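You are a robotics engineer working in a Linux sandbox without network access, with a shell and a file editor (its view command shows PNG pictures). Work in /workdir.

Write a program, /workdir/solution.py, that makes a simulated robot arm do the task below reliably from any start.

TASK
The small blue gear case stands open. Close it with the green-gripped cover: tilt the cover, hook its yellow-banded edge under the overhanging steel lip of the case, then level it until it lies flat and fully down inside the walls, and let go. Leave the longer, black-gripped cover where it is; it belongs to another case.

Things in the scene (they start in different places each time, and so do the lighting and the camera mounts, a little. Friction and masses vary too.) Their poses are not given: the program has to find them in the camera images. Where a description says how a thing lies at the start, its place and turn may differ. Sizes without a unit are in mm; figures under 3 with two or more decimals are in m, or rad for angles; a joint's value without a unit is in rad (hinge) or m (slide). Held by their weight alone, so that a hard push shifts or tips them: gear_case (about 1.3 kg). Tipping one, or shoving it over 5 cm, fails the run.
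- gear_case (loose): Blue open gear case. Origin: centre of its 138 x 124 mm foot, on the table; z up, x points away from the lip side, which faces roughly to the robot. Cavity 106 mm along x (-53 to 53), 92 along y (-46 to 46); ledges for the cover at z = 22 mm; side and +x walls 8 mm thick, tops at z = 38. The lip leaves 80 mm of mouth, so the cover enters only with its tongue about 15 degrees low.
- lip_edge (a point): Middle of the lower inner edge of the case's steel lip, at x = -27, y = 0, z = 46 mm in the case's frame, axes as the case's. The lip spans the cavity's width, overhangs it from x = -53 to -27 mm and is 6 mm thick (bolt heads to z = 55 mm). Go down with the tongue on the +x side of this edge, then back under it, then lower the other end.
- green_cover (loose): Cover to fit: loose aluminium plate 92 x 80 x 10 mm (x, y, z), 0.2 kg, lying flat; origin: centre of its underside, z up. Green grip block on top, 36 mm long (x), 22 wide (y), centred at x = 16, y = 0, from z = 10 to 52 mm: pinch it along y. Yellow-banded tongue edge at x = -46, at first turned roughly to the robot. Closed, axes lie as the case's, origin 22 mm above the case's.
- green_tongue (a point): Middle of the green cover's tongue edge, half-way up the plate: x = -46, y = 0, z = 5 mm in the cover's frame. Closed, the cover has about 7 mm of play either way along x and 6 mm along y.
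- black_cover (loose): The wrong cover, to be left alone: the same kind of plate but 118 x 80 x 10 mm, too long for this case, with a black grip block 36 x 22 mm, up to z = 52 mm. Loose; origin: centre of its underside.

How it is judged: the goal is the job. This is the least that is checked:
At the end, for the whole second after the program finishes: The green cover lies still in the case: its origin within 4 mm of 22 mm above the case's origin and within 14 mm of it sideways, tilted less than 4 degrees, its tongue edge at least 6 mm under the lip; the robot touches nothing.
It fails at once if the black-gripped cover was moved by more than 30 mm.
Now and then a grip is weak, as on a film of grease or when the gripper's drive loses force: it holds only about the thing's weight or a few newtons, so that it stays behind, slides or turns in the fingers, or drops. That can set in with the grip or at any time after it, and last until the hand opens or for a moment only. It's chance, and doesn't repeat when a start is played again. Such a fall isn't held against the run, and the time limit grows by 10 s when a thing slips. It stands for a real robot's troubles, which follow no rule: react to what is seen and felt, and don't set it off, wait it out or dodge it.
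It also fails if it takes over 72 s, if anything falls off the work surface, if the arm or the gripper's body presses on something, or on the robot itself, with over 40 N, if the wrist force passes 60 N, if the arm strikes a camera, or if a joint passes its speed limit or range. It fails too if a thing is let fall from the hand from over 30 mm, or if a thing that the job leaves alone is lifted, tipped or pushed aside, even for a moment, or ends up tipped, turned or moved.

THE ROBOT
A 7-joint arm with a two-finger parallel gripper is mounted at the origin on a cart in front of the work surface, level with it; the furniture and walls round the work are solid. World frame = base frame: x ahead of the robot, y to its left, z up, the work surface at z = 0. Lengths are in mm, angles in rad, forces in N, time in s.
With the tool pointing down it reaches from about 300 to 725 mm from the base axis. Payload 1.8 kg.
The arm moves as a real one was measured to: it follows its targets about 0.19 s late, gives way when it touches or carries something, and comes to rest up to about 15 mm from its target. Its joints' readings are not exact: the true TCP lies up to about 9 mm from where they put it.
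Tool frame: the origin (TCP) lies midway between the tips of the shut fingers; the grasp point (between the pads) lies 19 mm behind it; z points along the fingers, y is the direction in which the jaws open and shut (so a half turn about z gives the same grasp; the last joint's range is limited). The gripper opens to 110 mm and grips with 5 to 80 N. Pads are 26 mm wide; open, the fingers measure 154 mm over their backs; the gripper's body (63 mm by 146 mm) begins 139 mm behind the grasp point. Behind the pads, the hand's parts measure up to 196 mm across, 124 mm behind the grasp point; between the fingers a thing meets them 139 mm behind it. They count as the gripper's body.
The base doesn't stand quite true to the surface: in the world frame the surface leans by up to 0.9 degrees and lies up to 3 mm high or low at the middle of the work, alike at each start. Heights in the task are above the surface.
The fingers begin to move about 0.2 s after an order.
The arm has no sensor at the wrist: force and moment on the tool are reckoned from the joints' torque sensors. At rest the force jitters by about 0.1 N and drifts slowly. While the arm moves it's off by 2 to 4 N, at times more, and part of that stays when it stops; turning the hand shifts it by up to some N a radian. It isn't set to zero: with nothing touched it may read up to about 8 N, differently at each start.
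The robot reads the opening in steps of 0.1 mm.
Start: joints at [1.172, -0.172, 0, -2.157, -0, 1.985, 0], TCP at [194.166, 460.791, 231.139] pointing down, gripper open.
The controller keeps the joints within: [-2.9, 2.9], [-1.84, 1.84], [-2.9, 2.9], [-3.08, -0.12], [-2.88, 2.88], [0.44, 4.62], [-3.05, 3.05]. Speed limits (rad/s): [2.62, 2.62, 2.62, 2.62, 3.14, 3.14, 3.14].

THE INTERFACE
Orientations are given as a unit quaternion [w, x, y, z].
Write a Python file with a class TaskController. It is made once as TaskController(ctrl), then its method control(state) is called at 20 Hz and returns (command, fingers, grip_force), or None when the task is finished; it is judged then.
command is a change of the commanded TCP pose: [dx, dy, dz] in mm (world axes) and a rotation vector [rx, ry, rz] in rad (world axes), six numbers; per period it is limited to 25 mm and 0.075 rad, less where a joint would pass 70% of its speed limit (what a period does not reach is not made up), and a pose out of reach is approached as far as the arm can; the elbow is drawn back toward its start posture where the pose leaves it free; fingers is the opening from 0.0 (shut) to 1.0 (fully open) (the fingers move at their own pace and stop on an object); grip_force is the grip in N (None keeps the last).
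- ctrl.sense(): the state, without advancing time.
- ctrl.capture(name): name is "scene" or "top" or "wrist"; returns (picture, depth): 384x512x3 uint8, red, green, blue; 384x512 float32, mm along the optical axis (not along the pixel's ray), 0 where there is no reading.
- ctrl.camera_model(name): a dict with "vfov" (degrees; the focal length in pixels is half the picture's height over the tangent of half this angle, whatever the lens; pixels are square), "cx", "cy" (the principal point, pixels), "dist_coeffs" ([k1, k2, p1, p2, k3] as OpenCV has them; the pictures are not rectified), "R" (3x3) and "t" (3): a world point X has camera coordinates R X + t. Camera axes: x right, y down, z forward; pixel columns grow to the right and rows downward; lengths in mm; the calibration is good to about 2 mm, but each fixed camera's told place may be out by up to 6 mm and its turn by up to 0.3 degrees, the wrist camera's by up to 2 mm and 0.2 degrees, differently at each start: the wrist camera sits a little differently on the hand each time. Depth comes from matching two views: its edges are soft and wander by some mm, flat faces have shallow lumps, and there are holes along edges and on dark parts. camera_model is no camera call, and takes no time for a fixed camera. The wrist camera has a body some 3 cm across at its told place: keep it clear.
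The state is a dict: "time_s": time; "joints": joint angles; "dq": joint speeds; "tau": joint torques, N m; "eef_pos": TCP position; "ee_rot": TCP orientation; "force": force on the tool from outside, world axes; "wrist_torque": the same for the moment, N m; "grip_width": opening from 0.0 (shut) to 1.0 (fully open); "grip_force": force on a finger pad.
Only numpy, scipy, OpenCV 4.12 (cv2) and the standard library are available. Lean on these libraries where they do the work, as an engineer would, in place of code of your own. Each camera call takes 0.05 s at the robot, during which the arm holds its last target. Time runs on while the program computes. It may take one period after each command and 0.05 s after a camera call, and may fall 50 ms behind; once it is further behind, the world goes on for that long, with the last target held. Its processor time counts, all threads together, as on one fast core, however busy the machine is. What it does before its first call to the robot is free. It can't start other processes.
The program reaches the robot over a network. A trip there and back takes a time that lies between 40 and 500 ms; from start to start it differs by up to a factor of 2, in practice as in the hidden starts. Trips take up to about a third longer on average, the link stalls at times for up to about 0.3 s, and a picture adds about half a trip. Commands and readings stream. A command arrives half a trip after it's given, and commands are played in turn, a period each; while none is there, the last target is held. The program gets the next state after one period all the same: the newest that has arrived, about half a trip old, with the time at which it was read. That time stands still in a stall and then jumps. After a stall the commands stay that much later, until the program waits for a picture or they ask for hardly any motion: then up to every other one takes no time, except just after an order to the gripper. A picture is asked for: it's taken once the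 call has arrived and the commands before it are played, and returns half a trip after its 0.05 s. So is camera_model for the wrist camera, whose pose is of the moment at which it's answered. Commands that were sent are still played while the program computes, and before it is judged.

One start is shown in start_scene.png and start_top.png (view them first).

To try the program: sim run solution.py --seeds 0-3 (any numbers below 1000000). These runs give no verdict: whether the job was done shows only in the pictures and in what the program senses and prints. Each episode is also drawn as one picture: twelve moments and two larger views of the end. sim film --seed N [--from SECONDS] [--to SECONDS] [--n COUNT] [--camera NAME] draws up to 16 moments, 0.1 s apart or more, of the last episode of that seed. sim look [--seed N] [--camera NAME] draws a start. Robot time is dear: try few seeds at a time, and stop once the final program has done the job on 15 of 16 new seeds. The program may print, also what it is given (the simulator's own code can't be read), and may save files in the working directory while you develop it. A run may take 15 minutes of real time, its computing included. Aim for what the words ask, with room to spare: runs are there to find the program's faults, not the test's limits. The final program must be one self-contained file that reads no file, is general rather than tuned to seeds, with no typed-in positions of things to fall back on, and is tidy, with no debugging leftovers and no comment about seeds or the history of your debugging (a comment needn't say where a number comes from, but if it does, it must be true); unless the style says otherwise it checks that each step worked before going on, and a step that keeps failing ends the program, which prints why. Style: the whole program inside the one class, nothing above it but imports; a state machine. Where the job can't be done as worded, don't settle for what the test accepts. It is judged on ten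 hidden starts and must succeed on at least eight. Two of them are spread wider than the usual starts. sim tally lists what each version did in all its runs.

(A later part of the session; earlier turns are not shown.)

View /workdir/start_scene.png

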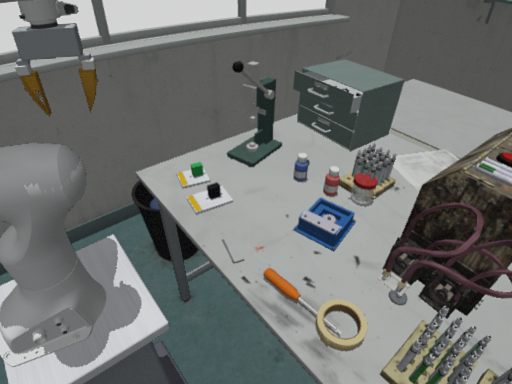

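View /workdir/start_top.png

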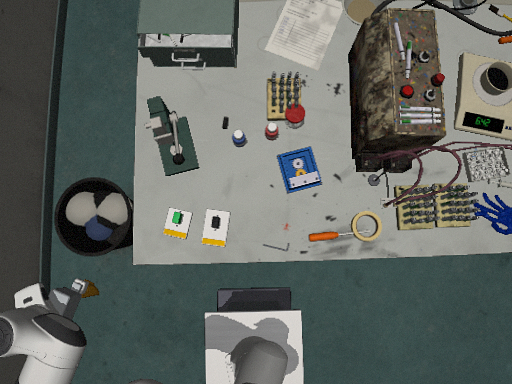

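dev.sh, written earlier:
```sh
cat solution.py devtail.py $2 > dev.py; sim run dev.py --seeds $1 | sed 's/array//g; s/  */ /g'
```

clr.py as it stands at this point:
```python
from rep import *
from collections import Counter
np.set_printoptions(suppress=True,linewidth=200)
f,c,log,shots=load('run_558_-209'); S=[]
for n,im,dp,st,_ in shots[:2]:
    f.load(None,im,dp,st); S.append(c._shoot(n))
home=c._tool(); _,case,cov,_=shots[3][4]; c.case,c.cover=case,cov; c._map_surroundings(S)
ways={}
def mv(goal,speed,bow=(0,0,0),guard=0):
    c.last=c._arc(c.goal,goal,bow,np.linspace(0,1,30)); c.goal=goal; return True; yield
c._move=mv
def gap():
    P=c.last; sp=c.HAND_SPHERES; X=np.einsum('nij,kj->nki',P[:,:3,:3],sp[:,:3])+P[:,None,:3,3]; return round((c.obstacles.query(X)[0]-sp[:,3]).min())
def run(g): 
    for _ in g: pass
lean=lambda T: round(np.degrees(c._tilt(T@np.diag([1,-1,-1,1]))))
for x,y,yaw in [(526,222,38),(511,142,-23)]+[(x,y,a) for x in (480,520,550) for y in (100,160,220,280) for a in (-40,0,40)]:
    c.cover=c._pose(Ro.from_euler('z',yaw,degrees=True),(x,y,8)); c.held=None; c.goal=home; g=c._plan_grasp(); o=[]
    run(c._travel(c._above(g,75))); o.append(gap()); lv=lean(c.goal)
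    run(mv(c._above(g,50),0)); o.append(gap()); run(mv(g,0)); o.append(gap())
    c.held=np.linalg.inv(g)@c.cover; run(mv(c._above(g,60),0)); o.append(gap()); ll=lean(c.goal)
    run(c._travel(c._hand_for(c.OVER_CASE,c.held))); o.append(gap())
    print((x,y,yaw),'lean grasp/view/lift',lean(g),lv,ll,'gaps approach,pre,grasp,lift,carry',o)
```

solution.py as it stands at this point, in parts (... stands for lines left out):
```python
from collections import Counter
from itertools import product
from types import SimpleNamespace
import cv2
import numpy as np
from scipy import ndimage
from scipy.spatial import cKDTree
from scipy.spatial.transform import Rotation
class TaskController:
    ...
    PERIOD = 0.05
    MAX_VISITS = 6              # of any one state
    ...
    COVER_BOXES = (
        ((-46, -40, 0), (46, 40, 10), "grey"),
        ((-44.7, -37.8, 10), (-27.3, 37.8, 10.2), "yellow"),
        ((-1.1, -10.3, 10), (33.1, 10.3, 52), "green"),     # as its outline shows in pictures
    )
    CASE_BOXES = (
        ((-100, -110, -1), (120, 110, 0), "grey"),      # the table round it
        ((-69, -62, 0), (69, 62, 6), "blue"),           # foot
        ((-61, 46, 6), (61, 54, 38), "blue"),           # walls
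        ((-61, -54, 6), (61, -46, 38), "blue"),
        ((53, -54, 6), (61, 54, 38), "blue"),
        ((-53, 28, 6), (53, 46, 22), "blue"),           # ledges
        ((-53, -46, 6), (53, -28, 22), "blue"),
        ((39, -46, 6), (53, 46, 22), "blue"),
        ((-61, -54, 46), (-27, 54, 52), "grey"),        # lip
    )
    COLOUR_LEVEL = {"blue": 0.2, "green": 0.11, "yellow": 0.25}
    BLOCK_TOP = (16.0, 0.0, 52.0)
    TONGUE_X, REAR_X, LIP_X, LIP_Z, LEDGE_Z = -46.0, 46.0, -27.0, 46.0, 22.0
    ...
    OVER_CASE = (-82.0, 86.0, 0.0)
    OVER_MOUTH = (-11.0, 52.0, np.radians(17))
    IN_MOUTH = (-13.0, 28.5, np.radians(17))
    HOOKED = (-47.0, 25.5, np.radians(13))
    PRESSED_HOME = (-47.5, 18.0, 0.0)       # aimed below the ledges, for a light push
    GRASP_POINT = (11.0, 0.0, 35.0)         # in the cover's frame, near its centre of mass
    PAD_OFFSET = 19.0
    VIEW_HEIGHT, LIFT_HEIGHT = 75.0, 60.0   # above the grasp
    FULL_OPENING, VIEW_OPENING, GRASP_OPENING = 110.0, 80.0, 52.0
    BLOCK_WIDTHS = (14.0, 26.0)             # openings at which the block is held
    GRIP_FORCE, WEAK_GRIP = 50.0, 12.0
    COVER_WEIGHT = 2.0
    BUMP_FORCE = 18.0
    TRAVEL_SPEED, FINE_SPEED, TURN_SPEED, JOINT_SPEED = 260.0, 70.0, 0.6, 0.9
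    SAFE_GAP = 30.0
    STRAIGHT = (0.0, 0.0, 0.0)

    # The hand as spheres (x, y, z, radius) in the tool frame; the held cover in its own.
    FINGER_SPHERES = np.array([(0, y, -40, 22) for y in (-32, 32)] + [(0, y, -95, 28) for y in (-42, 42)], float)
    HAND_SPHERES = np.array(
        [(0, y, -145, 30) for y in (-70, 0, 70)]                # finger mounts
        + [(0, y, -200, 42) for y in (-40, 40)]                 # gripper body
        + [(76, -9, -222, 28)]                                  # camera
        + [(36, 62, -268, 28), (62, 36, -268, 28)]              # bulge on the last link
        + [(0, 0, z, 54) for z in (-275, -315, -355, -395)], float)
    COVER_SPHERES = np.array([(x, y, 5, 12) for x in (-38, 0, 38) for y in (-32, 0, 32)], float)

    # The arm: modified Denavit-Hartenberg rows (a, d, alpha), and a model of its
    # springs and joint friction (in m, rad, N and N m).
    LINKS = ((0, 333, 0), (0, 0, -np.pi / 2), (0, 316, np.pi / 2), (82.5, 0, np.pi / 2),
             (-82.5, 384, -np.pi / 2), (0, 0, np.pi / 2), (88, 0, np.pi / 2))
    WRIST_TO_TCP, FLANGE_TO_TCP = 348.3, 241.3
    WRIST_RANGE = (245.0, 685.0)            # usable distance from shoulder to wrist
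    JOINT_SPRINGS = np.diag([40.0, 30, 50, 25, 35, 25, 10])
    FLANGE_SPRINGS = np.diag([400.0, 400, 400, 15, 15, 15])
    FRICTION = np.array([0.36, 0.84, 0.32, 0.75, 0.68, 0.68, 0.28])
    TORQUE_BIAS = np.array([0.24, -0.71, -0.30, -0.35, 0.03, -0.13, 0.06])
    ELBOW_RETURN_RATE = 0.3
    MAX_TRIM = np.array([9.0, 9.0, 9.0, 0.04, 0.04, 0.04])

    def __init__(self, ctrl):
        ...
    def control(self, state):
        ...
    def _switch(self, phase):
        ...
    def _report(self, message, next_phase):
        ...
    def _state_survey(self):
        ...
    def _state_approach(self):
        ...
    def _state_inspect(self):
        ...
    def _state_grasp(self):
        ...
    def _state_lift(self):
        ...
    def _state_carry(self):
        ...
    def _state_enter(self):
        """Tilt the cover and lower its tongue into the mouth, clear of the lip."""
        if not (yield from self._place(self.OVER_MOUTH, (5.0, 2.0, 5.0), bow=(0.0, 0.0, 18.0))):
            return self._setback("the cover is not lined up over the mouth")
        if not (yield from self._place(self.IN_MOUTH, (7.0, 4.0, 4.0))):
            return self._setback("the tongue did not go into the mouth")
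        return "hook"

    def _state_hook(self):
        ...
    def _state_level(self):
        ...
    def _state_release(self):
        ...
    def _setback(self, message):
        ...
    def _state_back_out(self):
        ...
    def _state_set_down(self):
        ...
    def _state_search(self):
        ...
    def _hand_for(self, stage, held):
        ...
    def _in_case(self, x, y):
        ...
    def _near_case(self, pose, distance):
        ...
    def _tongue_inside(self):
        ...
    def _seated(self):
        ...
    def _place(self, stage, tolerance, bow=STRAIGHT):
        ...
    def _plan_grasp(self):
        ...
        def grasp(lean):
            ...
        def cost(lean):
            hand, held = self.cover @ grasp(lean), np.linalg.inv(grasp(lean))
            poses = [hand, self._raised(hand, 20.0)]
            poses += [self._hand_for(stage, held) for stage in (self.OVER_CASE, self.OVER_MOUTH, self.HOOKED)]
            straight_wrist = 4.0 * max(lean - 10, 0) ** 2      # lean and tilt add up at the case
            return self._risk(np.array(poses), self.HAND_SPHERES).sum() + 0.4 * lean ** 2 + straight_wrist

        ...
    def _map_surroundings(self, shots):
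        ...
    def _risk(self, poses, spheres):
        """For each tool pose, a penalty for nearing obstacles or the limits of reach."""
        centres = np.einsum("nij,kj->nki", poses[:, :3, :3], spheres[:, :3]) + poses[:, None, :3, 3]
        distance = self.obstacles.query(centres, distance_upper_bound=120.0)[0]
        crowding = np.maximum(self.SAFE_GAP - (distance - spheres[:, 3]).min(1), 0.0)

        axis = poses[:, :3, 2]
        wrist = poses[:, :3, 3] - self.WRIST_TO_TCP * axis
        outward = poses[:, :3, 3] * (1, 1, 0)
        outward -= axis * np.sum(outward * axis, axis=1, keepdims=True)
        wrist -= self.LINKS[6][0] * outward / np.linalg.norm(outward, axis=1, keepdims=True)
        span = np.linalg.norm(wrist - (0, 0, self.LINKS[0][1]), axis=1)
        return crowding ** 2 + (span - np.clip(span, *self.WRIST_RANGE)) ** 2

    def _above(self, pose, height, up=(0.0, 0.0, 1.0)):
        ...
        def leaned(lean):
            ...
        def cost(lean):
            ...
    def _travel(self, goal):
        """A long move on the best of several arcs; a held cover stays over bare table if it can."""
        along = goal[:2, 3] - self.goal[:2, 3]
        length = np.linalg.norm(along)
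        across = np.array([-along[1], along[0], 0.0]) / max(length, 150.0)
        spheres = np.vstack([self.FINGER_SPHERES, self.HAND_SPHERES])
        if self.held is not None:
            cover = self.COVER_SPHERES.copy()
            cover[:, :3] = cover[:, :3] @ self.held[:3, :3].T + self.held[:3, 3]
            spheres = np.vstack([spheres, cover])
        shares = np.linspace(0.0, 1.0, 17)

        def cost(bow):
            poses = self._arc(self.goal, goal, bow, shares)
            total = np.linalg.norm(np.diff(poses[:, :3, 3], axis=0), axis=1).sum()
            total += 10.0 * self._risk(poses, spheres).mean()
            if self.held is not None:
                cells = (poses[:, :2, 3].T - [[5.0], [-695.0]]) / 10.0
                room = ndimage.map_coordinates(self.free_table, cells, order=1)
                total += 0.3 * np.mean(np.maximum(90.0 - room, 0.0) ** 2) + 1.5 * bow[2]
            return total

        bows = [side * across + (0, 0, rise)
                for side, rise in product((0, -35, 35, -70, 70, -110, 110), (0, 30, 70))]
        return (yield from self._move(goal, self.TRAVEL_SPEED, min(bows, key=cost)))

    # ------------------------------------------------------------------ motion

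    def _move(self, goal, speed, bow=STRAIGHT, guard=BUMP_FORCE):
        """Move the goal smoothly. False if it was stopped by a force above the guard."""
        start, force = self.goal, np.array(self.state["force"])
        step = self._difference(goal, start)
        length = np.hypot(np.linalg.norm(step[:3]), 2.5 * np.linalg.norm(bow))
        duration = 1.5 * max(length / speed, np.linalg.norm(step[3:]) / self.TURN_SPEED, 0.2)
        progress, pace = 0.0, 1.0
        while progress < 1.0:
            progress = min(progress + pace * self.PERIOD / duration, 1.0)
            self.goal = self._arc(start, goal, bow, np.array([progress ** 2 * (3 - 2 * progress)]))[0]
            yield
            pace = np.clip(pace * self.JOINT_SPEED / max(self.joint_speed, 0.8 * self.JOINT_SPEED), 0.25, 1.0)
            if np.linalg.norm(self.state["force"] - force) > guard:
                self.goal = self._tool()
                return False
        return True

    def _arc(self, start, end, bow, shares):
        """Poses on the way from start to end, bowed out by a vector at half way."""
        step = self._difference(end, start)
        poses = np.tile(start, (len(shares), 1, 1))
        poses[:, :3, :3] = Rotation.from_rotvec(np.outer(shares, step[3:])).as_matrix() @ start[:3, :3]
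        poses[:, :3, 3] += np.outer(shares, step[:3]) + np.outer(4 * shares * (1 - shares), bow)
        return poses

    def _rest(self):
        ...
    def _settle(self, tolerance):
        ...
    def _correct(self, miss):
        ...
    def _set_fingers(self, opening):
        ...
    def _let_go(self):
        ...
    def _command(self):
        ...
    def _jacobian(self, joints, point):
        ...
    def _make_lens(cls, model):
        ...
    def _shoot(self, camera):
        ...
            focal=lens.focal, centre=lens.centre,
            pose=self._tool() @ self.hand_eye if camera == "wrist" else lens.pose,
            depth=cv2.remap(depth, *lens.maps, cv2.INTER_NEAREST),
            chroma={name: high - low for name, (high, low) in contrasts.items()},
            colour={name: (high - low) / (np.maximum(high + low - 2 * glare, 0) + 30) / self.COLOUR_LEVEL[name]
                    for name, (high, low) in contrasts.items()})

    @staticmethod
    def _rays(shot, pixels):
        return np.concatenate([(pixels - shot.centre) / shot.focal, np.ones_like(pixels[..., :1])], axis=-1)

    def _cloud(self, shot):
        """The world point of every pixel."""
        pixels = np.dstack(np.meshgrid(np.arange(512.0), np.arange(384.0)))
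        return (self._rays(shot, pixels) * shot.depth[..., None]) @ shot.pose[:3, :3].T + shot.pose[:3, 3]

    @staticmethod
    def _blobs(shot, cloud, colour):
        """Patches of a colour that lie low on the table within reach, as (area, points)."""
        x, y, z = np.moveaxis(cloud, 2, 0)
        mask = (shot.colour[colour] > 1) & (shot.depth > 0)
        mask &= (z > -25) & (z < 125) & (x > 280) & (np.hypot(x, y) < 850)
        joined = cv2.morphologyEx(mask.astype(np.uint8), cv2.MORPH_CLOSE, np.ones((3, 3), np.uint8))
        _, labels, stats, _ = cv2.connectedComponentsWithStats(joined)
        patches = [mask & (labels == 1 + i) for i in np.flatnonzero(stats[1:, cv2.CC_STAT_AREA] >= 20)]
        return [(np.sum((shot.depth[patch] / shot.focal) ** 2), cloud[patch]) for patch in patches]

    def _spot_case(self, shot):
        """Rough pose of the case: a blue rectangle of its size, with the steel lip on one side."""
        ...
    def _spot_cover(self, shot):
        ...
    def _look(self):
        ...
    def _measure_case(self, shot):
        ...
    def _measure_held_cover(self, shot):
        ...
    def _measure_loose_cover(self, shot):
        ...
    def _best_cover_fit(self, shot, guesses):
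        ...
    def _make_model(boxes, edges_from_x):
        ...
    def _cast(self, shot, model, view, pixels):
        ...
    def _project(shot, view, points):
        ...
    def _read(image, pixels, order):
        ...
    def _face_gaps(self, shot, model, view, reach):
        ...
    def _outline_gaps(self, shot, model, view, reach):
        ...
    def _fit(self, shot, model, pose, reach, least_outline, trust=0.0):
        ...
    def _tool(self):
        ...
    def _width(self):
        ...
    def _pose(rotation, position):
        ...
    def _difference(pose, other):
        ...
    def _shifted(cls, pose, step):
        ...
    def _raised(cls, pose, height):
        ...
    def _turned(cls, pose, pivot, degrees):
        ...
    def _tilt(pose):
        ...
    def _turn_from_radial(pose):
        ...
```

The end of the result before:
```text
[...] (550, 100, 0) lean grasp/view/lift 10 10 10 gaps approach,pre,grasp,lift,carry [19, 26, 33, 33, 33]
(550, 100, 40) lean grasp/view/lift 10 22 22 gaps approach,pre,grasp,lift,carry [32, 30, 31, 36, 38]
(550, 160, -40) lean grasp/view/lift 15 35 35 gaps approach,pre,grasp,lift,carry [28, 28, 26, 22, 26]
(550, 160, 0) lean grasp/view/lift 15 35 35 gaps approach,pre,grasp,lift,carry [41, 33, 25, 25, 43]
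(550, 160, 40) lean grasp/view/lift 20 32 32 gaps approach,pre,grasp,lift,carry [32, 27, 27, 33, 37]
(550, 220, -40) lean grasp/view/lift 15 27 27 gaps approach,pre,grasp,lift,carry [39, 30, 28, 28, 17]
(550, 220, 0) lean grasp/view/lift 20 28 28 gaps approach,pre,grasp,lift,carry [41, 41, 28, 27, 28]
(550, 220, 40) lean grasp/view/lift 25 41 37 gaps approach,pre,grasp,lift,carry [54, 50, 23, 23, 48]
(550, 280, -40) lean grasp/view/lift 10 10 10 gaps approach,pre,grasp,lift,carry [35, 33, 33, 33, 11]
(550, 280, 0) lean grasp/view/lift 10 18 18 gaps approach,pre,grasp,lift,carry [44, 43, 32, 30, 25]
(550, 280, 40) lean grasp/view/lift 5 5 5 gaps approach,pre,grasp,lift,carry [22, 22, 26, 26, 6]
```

```bash
cd /workdir; python3 - <<'E'
s=open('solution.py').read()
def rep(a,b):
    global s
    assert s.count(a)==1,a
    s=s.replace(a,b)
def between(a,b,new):
    global s
    i=s.index(a); j=s.index(b,i); s=s[:i]+new+s[j:]
rep("STRAIGHT = (0.0, 0.0, 0.0)","STRAIGHT = (0.0,) * 6")
rep("bow=(0.0, 0.0, 18.0)","bow=(0, 0, 18, 0, 0, 0)")
rep("poses = [hand, self._raised(hand, 20.0)]","poses = [hand, self._raised(hand, 10.0)]")
rep("            total += 10.0 * self._risk(poses, spheres).mean()\n","            total += 20.0 * self._risk(poses, spheres).mean() + 300.0 * np.linalg.norm(bow[3:])\n")
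rep('''        bows = [side * across + (0, 0, rise)
                for side, rise in product((0, -35, 35, -70, 70, -110, 110), (0, 30, 70))]
''','''        bows = [np.r_[side * across + (0, 0, rise), lean * self.goal[:3, 1]]
                for side, rise, lean in product((0, -35, 35, -70, 70, -110, 110), (0, 30, 70), (0, 0.2))]
''')
rep('''        length = np.hypot(np.linalg.norm(step[:3]), 2.5 * np.linalg.norm(bow))
        duration = 1.5 * max(length / speed, np.linalg.norm(step[3:]) / self.TURN_SPEED, 0.2)
''','''        extent = np.hypot(step, 2.5 * np.array(bow))
        duration = 1.5 * max(np.linalg.norm(extent[:3]) / speed, np.linalg.norm(extent[3:]) / self.TURN_SPEED, 0.2)
''')
between('        """Poses on the way from start to end',"        return poses\n",'''        """Poses on the way from start to end, bowed out half way by a shift and a turn."""
        steps = np.outer(shares, self._difference(end, start)) + np.outer(4 * shares * (1 - shares), bow)
        poses = np.tile(start, (len(shares), 1, 1))
        poses[:, :3, :3] = Rotation.from_rotvec(steps[:, 3:]).as_matrix() @ start[:3, :3]
        poses[:, :3, 3] += steps[:, :3]
''')
open('solution.py','w').write(s)
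E
sed -i 's/bow=(0,0,0),/bow=(0,)*6,/' clr.py; python3 clr.py | awk '{print}' | sed 's/lean grasp.view.lift//; s/gaps approach,pre,grasp,lift,carry//' | paste - - ; bash dev.sh 107,111,23 | cut -c1-200
```

```text
(526, 222, 38)  15 35 35  [65, 65, 17, 16, 56]	(511, 142, -23)  10 22 22  [31, 29, 31, 34, 33]
(480, 100, -40)  0 0 0  [41, 45, 58, 53, 41]	(480, 100, 0)  0 0 0  [29, 32, 47, 41, 30]
(480, 100, 40)  0 8 4  [34, 32, 33, 27, 23]	(480, 160, -40)  0 0 0  [28, 29, 33, 33, 23]
(480, 160, 0)  0 16 12  [39, 31, 30, 25, 26]	(480, 160, 40)  10 14 14  [43, 40, 35, 34, 27]
(480, 220, -40)  0 12 12  [33, 28, 28, 33, 31]	(480, 220, 0)  5 13 13  [50, 50, 30, 30, 38]
(480, 220, 40)  10 14 14  [39, 38, 34, 33, 31]	(480, 280, -40)  0 0 0  [34, 34, 41, 37, 27]
(480, 280, 0)  0 0 0  [38, 36, 36, 36, 30]	(480, 280, 40)  0 0 0  [56, 55, 56, 55, 36]
(520, 100, -40)  0 12 0  [27, 27, 30, 30, 30]	(520, 100, 0)  5 13 5  [26, 29, 39, 35, 35]
(520, 100, 40)  5 17 17  [32, 29, 30, 36, 37]	(520, 160, -40)  10 30 26  [41, 34, 32, 27, 30]
(520, 160, 0)  10 30 26  [52, 28, 26, 29, 38]	(520, 160, 40)  15 23 23  [32, 32, 30, 29, 34]
(520, 220, -40)  10 22 22  [38, 29, 29, 34, 29]	(520, 220, 0)  15 19 19  [38, 38, 30, 29, 27]
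(520, 220, 40)  15 35 35  [69, 69, 20, 20, 61]	(520, 280, -40)  5 5 5  [32, 31, 31, 31, 28]
(520, 280, 0)  5 9 9  [38, 36, 32, 31, 25]	(520, 280, 40)  0 0 0  [43, 43, 42, 42, 18]
(550, 100, -40)  10 10 10  [24, 35, 37, 37, 37]	(550, 100, 0)  10 10 10  [21, 26, 33, 33, 33]
(550, 100, 40)  10 22 22  [32, 30, 31, 36, 38]	(550, 160, -40)  15 35 35  [28, 28, 26, 22, 26]
(550, 160, 0)  15 35 35  [41, 33, 25, 25, 43]	(550, 160, 40)  15 35 35  [43, 37, 24, 24, 48]
(550, 220, -40)  15 27 27  [39, 30, 28, 28, 34]	(550, 220, 0)  20 28 28  [41, 41, 28, 27, 28]
(550, 220, 40)  25 41 37  [54, 50, 23, 23, 48]	(550, 280, -40)  10 10 10  [35, 33, 33, 33, 30]
(550, 280, 0)  10 18 18  [44, 43, 32, 30, 31]	(550, 280, 40)  5 5 5  [22, 22, 26, 26, 5]
seed 107: ran (41.54 s, 0.42 s of it while the program computed)
 peaks (forces smoothed over 0.04 s; joint_speed as a share of its limit): {'wrist_N': 2.58, 'joint_speed': 0.69}
 printed:
 trip 0.26 case [ 558.6 -209.8 -4.2] [0. 0. 7.7] cover [520.4 216. -3.3] [ 0. 0. 35.3]
 5.1 inspect loose True [525.1 224.7 8.6] [-0.5 -0.3 38.3] | rel [ 25.2 435.1 12.8] [-0.5 -0.3 30.6] g0.99
 10.6 grasp tongue [-13.7 411. 11.7] [-0.7 -1.1 30.9] miss [ 0.5 0.2 -0.2] [-0.4 -0.4 0.1] held (([-19.1, 0.9, 12.6]), -14.1) case [ 558.6 -209.8 -4.2] w21.4 g9 F [-2. -0. 1.] g0.96
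 10.6 s, grasp: the grip is weak -> search
 15.3 inspect loose True [525.8 223.7 8.8] [-0.4 -0.2 38.5] | rel [ 25.8 433.9 13. ] [-0.4 -0.2 30.7] g0.99
 20.4 grasp tongue [-13.5 410.5 11.6] [-0.3 -1. 30.7] miss [0.7 0.1 2.4] [ 0.3 -0.8 -0.4] held (([-18.3, 0.4, 10.7]), -13.4) case [ 558.6 -209.8 -4.2] w19.7 g50 F [-1. -1. 3.] g0.97
 22.4 lift tongue [ 0.3 416.1 54.4] [ -1. -19.7 30.7] miss [-0.9 1.3 3.8] [ 1.3 -1.6 0.1] held (([-18.3, 0.8, 10.7]), -13.5) case [ 558.6 -209.8 -4.2] w19.7 g50 F [-1. 1. -2.] g0.99
 26.5 carry tongue [-79.4 1. 82.7] [0.4 1.5 0.2] miss [-2.8 -1.5 4.8] [-0.3 -1.6 -0. ] held (([-18.3, 0.9, 10.8]), -13.5) case [ 558.6 -209.8 -4.2] w19.7 g50 F [-2. -0. -2.] g0.98
 29.6 enter tongue [-11.8 0.9 50.1] [ 0.5 -15.2 -0.6] miss [-0.2 -1.3 3.5] [-0.1 -2.1 0.1] held (([-18.2, 0.9, 10.6]), -13.4) case [ 560.8 -208.5 5.4] w19.7 g50 F [-3. 0. -1.] C0.98 C0.00 C0.95 g0.98
 31.5 enter tongue [-14. 1.3 26.4] [ 1.1 -14.9 -0.5] miss [-0.5 -0.8 4. ] [-0.3 -2.2 0.1] held (([-18.3, 0.5, 10.7]), -13.4) case [ 561.2 -208.1 5.4] w19.7 g50 F [-4. -0. -0.] C0.00 C0.97 g0.97
 33.3 hook tongue [-44.4 -2.7 23.4] [ 0.1 -11.2 0.2] miss [-4.7 1.8 3.5] [-0. -1.5 0.1] held (([-19. , 0.6, 10.6]), -13.8) case [ 561.4 -208. 5.4] w19.7 g50 F [-2. 1. -1.] C0.96 g0.74 g0.73 g0.49 g0.7
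 34.9 hook tongue [-46. -0.2 24.8] [ 0.4 -12.3 0.1] miss [-1.1 -0.1 1.4] [-0.3 -1. -0. ] held (([-18.9, 0.7, 10.7]), -13.5) case [ 561.2 -207.9 5.3] w19.7 g50 F [-2. 1. -1.] C0.97 g0.99
 37.0 level tongue [-44.9 1.8 21.3] [-0. -0.7 0.5] miss [-2. -2.3 -4.2] [-0.3 0.3 -0.6] held (([-18.4, 0.9, 11.1]), -13.0) case [ 561.7 -208.5 5.4] w19.7 g50 F [-2. 0. 0.] C0.96 g0.97
 40.0 inspect loose True [ 561. -207.3 27.3] [-0.6 -0.6 8.4] | rel [ 0.2 3.3 22. ] [ 0. -0.5 -0.3] C0.97 g0.97
 40.0 s, inspect: the cover is seated, its tongue 19 mm under the lip -> done
 file run_558_-209
seed 111: ran (30.25 s, 0.38 s of it while the program computed)
 peaks (forces smoothed over 0.04 s; joint_speed as a share of its limit): {'wrist_N': 2.55, 'joint_speed': 0.28}
 printed:
 trip 0.23 case [501.2 -84.3 2.1] [0. 0. 4.7] cover [532.6 91. 1.8] [ 0. 0. 41.6]
 5.3 inspect loose True [539.3 95.8 6.2] [-0.7 -0.5 42.9] | rel [ 52.7 176.4 4.1] [-0.7 -0.5 38.1] g0.99
 9.7 grasp tongue [ 17.8 147.4 4.4] [-0.6 -0.3 39.4] miss [-0.5 -1. 0.8] [-0.3 -0.1 -0.6] held (([-14.3, 0.5, 13.5]), -5.3) case [501.2 -84.3 2.1] w19.9 g50 F [-0. -4. 2.] g0.95
 11.7 lift tongue [ 24. 152.6 53.2] [ -1. -15.4 39.3] miss [ 1.7 1.1 -1.5] [ 0.4 -0.6 -0.2] held (([-14.3, 0.5, 13.5]), -5.4) case [501.2 -84.3 2.1] w19.9 g50 F [ 3. -3. -1.] g0.96
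 14.5 carry tongue [-84.5 0.3 84.1] [-0.4 -0.1 0.4] miss [ 2.6 -0.7 1.7] [ 0.3 0. -0.1] held (([-14.3, 0.8, 13.5]), -5.3) case [501.2 -84.3 2.1] w19.9 g50 F [ 2. -2. -1.] g0.96
 17.4 enter tongue [-12.9 -5. 51.2] [ -0.8 -16.8 -0.2] miss [0.8 2.5 0.7] [ 0.5 -0.3 0.1] held (([-14.3, 0.7, 13.5]), -5.3) case [507. -82. 5.5] w19.9 g50 F [-0. -3. -2.] C0.95 C0.00 C0.70 g0.95
 18.8 enter tongue [-11. -3.5 52.6] [ -0.4 -17.1 0. ] miss [-0.5 3.6 -0.8] [0.7 0.1 0.1] held (([-14.3, 0.4, 13.5]), -5.2) case [507.1 -81.9 5.6] w19.9 g50 F [ 0. -4. -1.] C0.00 C0.78 g0.97
 20.2 enter tongue [-11.2 -1.3 52.4] [ -0.1 -17. 0. ] miss [ 0.1 0.9 -0.2] [0.1 0.1 0.2] held (([-14.3, 0.5, 13.5]), -5.2) case [507.2 -81.6 5.3] w19.9 g50 F [ 1. -4. -1.] C0.00 C0.85 g0.96
 21.8 enter tongue [-15.1 2.1 27.3] [ 0.4 -17. -0.1] miss [ 2.3 -2.3 1. ] [-0.4 -0.2 -0. ] held (([-14.3, 0.5, 13.5]), -5.2) case [507. -80.9 5.6] w19.9 g50 F [ 2. -3. -2.] C0.00 C0.88 g0.88
 23.7 hook tongue [-45.1 1.9 25.9] [ 0.6 -13.3 0.2] miss [-1.3 -2. -0.7] [-0.5 0.2 -0.2] held (([-14.5, 0.5, 13.6]), -5.0) case [506.7 -81.2 5.4] w19.9 g50 F [ 3. -3. -1.] C0.97 g0.84
 25.7 level tongue [-43.1 2.6 22.5] [ 0.5 -0.3 0.4] miss [-3.9 -2. -4.6] [-0.8 0.7 -0.2] held (([-14.6, 0.8, 13.3]), -5.5) case [506.8 -82.8 5.3] w19.8 g50 F [ 0. -2. 1.] C0.96 g0.95
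 28.8 inspect loose True [509.4 -82. 27.2] [-0.7 -0.5 4.9] | rel [ 3.2 3.1 22.2] [ 0.1 -0.1 -0.9] C0.94 g0.97
 28.8 s, inspect: the cover is seated, its tongue 16 mm under the lip -> done
 file run_501_-84
seed 23: ran (31.06 s, 0.18 s of it while the program computed)
 peaks (forces smoothed over 0.04 s; joint_speed as a share of its limit): {'wrist_N': 3.21, 'joint_speed': 0.26}
 printed:
 trip 0.28 case [564.9 -42.1 9.7] [ 0. 0. -14.] cover [503.7 137.5 10.1] [ 0. 0. -25.3]
 6.4 inspect loose True [510. 145.1 10.3] [ 0.4 -0.7 -22.8] | rel [-98.6 168.3 0.5] [ 0.4 -0.7 -8.8] g0.99
 11.2 grasp tongue [-144.1 174.4 -0.4] [ 0.1 -0.7 -7.9] miss [-1.1 0.3 -1.2] [ 0.1 0.1 -0. ] held (([-15.3, 0.4, 16.3]), -5.1) case [564.9 -42.1 9.7] w19.8 g50 F [-8. -4. 1.] g0.96
 13.4 lift tongue [-137. 174. 49.3] [ 0.1 -12.2 -7.9] miss [ 0.2 -0.9 -1.6] [-0.3 -0.2 -0.1] held (([-15.3, 0.4, 16.3]), -5.2) case [564.9 -42.1 9.7] w19.8 g50 F [-7. -4. -2.] g0.97
 16.2 carry tongue [-74.8 2.3 84.6] [ 0.4 -1.2 -0.1] miss [-7.1 -0.2 0.1] [0.3 1.3 0.1] held (([-15.3, 0.1, 16.3]), -5.3) case [564.9 -42.1 9.7] w19.8 g50 F [-8. -3. -2.] g0.97
 19.2 enter tongue [-9.7 -2.3 51.8] [ -0.6 -17.2 0.1] miss [-0.6 -2.2 0.4] [-0.3 -0.1 -0.1] held (([-15.3, 0.5, 16.3]), -5.1) case [569.5 -38.1 8.8] w19.8 g50 F [-7. -4. -1.] C0.94 C0.00 C0.83 g0.97
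 20.7 enter tongue [-6.4 0.8 52.2] [ 0.2 -16.9 -0.2] miss [-1. -0.3 -0.1] [-0.1 0. 0.1] held (([-15.2, 0.3, 16.3]), -5.2) case [565.8 -37.3 8.8] w19.8 g50 F [-7. -4. -1.] C0.00 C0.92 g0.97
 22.5 enter tongue [-15.4 -0.6 28.5] [ 0.3 -16.8 -0.2] miss [ 0.9 -0.1 0.2] [-0.2 -0. 0. ] held (([-15.3, 0.2, 16.4]), -5.3) case [567.4 -36.6 8.6] w19.8 g50 F [-6. -4. -1.] C0.00 C0.93 g0.97
 24.3 hook tongue [-47.4 0.3 26.6] [ 0. -13. 0.3] miss [-1.9 0. -1.3] [-0. 0.3 0. ] held (([-15.8, 0.3, 16.1]), -5.6) case [569.1 -37.3 8.9] w19.8 g50 F [-5. -4. -1.] C0.98 g1.00
 26.3 level tongue [-45. 0.9 22. ] [ 0.1 -0.4 -0. ] miss [-3.1 2.9 -4.6] [0.5 0.7 0. ] held (([-15.7, 0.2, 16.2]), -5.9) case [569.9 -40.8 8.8] w19.8 g50 F [-8. -4. 1.] C0.96 g0.96
 29.5 inspect loose True [571.6 -42.3 31. ] [ -0.4 -0.9 -14. ] | rel [ 1.4 1.1 22. ] [ 0.1 -0.4 -0.9] C0.95 g0.94
 29.5 s, inspect: the cover is seated, its tongue 18 mm under the lip -> done
 file run_564_-42
seed 23 drawn, picture: /workdir/pics/film_38_23.png
seed 107 drawn, picture: /workdir/pics/film_38_107.png
seed 111 drawn, picture: /workdir/pics/film_38_111.png
3 run
```

```bash
cd /workdir; python3 - <<'E'
s=open('solution.py').read()
def rep(a,b):
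    global s
    assert s.count(a)==1,a
    s=s.replace(a,b)
rep('''            straight_wrist = 4.0 * max(lean - 10, 0) ** 2      # lean and tilt add up at the case
''','')
rep(" + 0.4 * lean ** 2 + straight_wrist"," + 0.4 * lean ** 2")
rep('''        return crowding ** 2 + (span - np.clip(span, *self.WRIST_RANGE)) ** 2
''','''        steep = np.maximum(self._lean(poses) - self.STEEP_LEAN, 0.0)
        return crowding ** 2 + (span - np.clip(span, *self.WRIST_RANGE)) ** 2 + 3.0 * steep ** 2
''')
rep('''    JOINT_SPRINGS =''','''    STEEP_LEAN = 24.0                       # degrees; beyond it the wrist is nearly straight
    JOINT_SPRINGS =''')
rep('''        duration = 1.5 * max(np.linalg.norm(extent[:3]) / speed, np.linalg.norm(extent[3:]) / self.TURN_SPEED, 0.2)
''','''        duration = max(np.linalg.norm(extent[:3]) / speed, np.linalg.norm(extent[3:]) / self.TURN_SPEED, 0.2)
        duration *= 2.7 if self._lean(np.array([start, goal])).max() > self.STEEP_LEAN else 1.5
''')
rep('''    @staticmethod
    def _turn_from_radial''','''    @staticmethod
    def _lean(poses):
        """For each tool pose, the degrees by which the hand leans back toward the robot's base."""
        radial = poses[:, :2, 3] / np.linalg.norm(poses[:, :2, 3], axis=1, keepdims=True)
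        return np.degrees(np.arcsin(np.sum(poses[:, :2, 2] * radial, axis=1)))

    @staticmethod
    def _turn_from_radial''')
rep('''    FINGER_SPHERES = np.array([(0, y, -40, 22) for y in (-32, 32)] + [(0, y, -95, 28) for y in (-42, 42)], float)''',
'''    FINGER_SPHERES = np.array([(0, -32, -40, 22), (0, 32, -40, 22), (0, -42, -95, 28), (0, 42, -95, 28)], float)''')
open('solution.py','w').write(s)
E
python3 clr.py | sed 's/lean grasp.view.lift//; s/gaps approach,pre,grasp,lift,carry//' | paste - - ; bash dev.sh 107 | cut -c1-200; python3 -m pyflakes solution.py 2>&1 | head
```

```text
(526, 222, 38)  20 28 28  [40, 39, 25, 24, 38]	(511, 142, -23)  10 22 22  [31, 29, 31, 34, 33]
(480, 100, -40)  0 0 0  [41, 45, 58, 53, 41]	(480, 100, 0)  0 0 0  [29, 32, 47, 41, 30]
(480, 100, 40)  0 8 4  [34, 32, 33, 27, 23]	(480, 160, -40)  0 0 0  [28, 29, 33, 33, 23]
(480, 160, 0)  0 16 12  [39, 31, 30, 25, 26]	(480, 160, 40)  10 14 14  [43, 40, 35, 34, 27]
(480, 220, -40)  0 12 12  [33, 28, 28, 33, 31]	(480, 220, 0)  5 13 13  [50, 50, 30, 30, 38]
(480, 220, 40)  10 14 14  [39, 38, 34, 33, 31]	(480, 280, -40)  0 0 0  [34, 34, 41, 37, 27]
(480, 280, 0)  0 0 0  [38, 36, 36, 36, 30]	(480, 280, 40)  0 0 0  [56, 55, 56, 55, 36]
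(520, 100, -40)  0 12 0  [27, 27, 30, 30, 30]	(520, 100, 0)  5 13 5  [26, 29, 39, 35, 35]
(520, 100, 40)  5 17 17  [32, 29, 30, 36, 37]	(520, 160, -40)  10 30 26  [41, 34, 32, 27, 30]
(520, 160, 0)  10 26 26  [37, 28, 26, 29, 38]	(520, 160, 40)  15 23 23  [32, 32, 30, 29, 34]
(520, 220, -40)  10 22 22  [38, 29, 29, 34, 29]	(520, 220, 0)  15 19 19  [38, 38, 30, 29, 22]
(520, 220, 40)  15 27 27  [41, 40, 18, 17, 38]	(520, 280, -40)  5 5 5  [32, 31, 31, 31, 28]
(520, 280, 0)  5 9 9  [38, 36, 32, 31, 25]	(520, 280, 40)  0 0 0  [43, 43, 42, 42, 18]
(550, 100, -40)  10 10 10  [24, 35, 37, 37, 37]	(550, 100, 0)  10 10 10  [21, 26, 33, 33, 33]
(550, 100, 40)  10 22 22  [32, 30, 31, 36, 38]	(550, 160, -40)  15 35 35  [28, 28, 26, 22, 26]
(550, 160, 0)  15 31 31  [26, 26, 25, 22, 29]	(550, 160, 40)  15 31 31  [29, 29, 24, 23, 34]
(550, 220, -40)  15 27 27  [39, 30, 28, 28, 29]	(550, 220, 0)  20 28 28  [41, 41, 28, 27, 28]
(550, 220, 40)  25 33 33  [33, 33, 22, 20, 33]	(550, 280, -40)  10 10 10  [35, 33, 33, 33, 30]
(550, 280, 0)  10 18 18  [44, 43, 32, 30, 31]	(550, 280, 40)  5 5 5  [22, 22, 26, 26, 5]
seed 107: ran (37.14 s, 0.62 s of it while the program computed)
 peaks (forces smoothed over 0.04 s; joint_speed as a share of its limit): {'wrist_N': 2.01, 'joint_speed': 0.27}
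 printed:
 trip 0.26 case [ 558.6 -209.8 -4.2] [0. 0. 7.7] cover [520.4 216. -3.3] [ 0. 0. 35.3]
 6.9 inspect loose True [525.3 224.9 8.9] [-0.4 -0.5 38.3] | rel [ 25.5 435.2 13.1] [-0.4 -0.5 30.6] g0.98
 11.5 grasp tongue [-13.7 410.6 11.8] [-0.5 -1. 31.9] miss [ 0.1 -0.9 -1. ] [-0.4 -0. -0.6] held (([-20.9, 0.9, 13.1]), -14.7) case [ 558.6 -209.8 -4.2] w19.8 g50 F [-2. -0. 2.] g0.99
 14.0 lift tongue [ -5.2 414.6 62.4] [ -0.5 -12.7 31.3] miss [-1.4 0.2 -2.2] [-0.1 -0.1 0. ] held (([-20.8, 0.6, 12.9]), -14.8) case [ 558.6 -209.8 -4.2] w19.8 g50 F [-1. 1. -1.] g0.99
 19.8 carry tongue [-79.5 2.1 87.4] [-0. -0.5 -0.4] miss [-2.1 -2.1 -2. ] [-0.1 0.4 0.1] held (([-20.8, 0.7, 13. ]), -14.8) case [ 558.6 -209.8 -4.2] w19.8 g50 F [-2. 0. -1.] g0.99
 24.1 enter tongue [-11. 1.8 53.7] [ 0.1 -17.3 0.1] miss [-0.1 -2.6 -2.3] [-0.2 -0.1 -0.2] held (([-20.9, 0.8, 13.1]), -14.7) case [ 561.1 -208.7 5.5] w19.8 g50 F [-2. 1. -1.] C0.98 C0.00 C0.86 g0.97
 26.2 enter tongue [-12.5 0.7 31.5] [ 0.5 -16.8 0.1] miss [-0.5 -1. -2.6] [-0.3 -0.1 -0.2] held (([-20.9, 0.4, 13. ]), -14.8) case [ 561.2 -208.1 5.3] w19.8 g50 F [-1. -0. -1.] C0.00 C0.96 g0.98
 28.6 hook tongue [-43.2 -2. 26.9] [ -0.4 -13.7 -0.1] miss [-3.8 0.9 -2.3] [-0. 0.4 -0. ] held (([-21.1, 0.9, 13.1]), -14.5) case [ 561.1 -208. 5.4] w19.8 g50 F [-1. 0. -4.] C0.98 g0.71 g0.74 g0.54 g0
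 30.4 hook tongue [-47.5 -1.5 26.3] [ 0.2 -12.2 0.4] miss [-0.3 1.4 -0. ] [0.1 0.1 0.2] held (([-21.5, 0.5, 12.8]), -15.2) case [ 561.1 -208. 5.2] w19.8 g50 F [-2. -0. -1.] C0.98 g0.97
 32.5 level tongue [-44.5 1.4 20.8] [-0.1 -2. -0.1] miss [-2.2 -2. -5.2] [-0.2 0.8 -0.7] held (([-20.8, 0.8, 13.5]), -14.2) case [ 561.7 -208.2 5.4] w19.8 g50 F [-4. 1. 2.] C0.94 g0.98
 35.6 inspect loose True [ 561.8 -208.2 27.3] [-0.7 -0.6 8.5] | rel [ 1.1 1.5 22. ] [-0.1 -0.5 0.1] C0.95 g0.98
 35.6 s, inspect: the cover is seated, its tongue 18 mm under the lip -> done
 file run_558_-209
seed 107 drawn, picture: /workdir/pics/film_39_107.png
1 run
```

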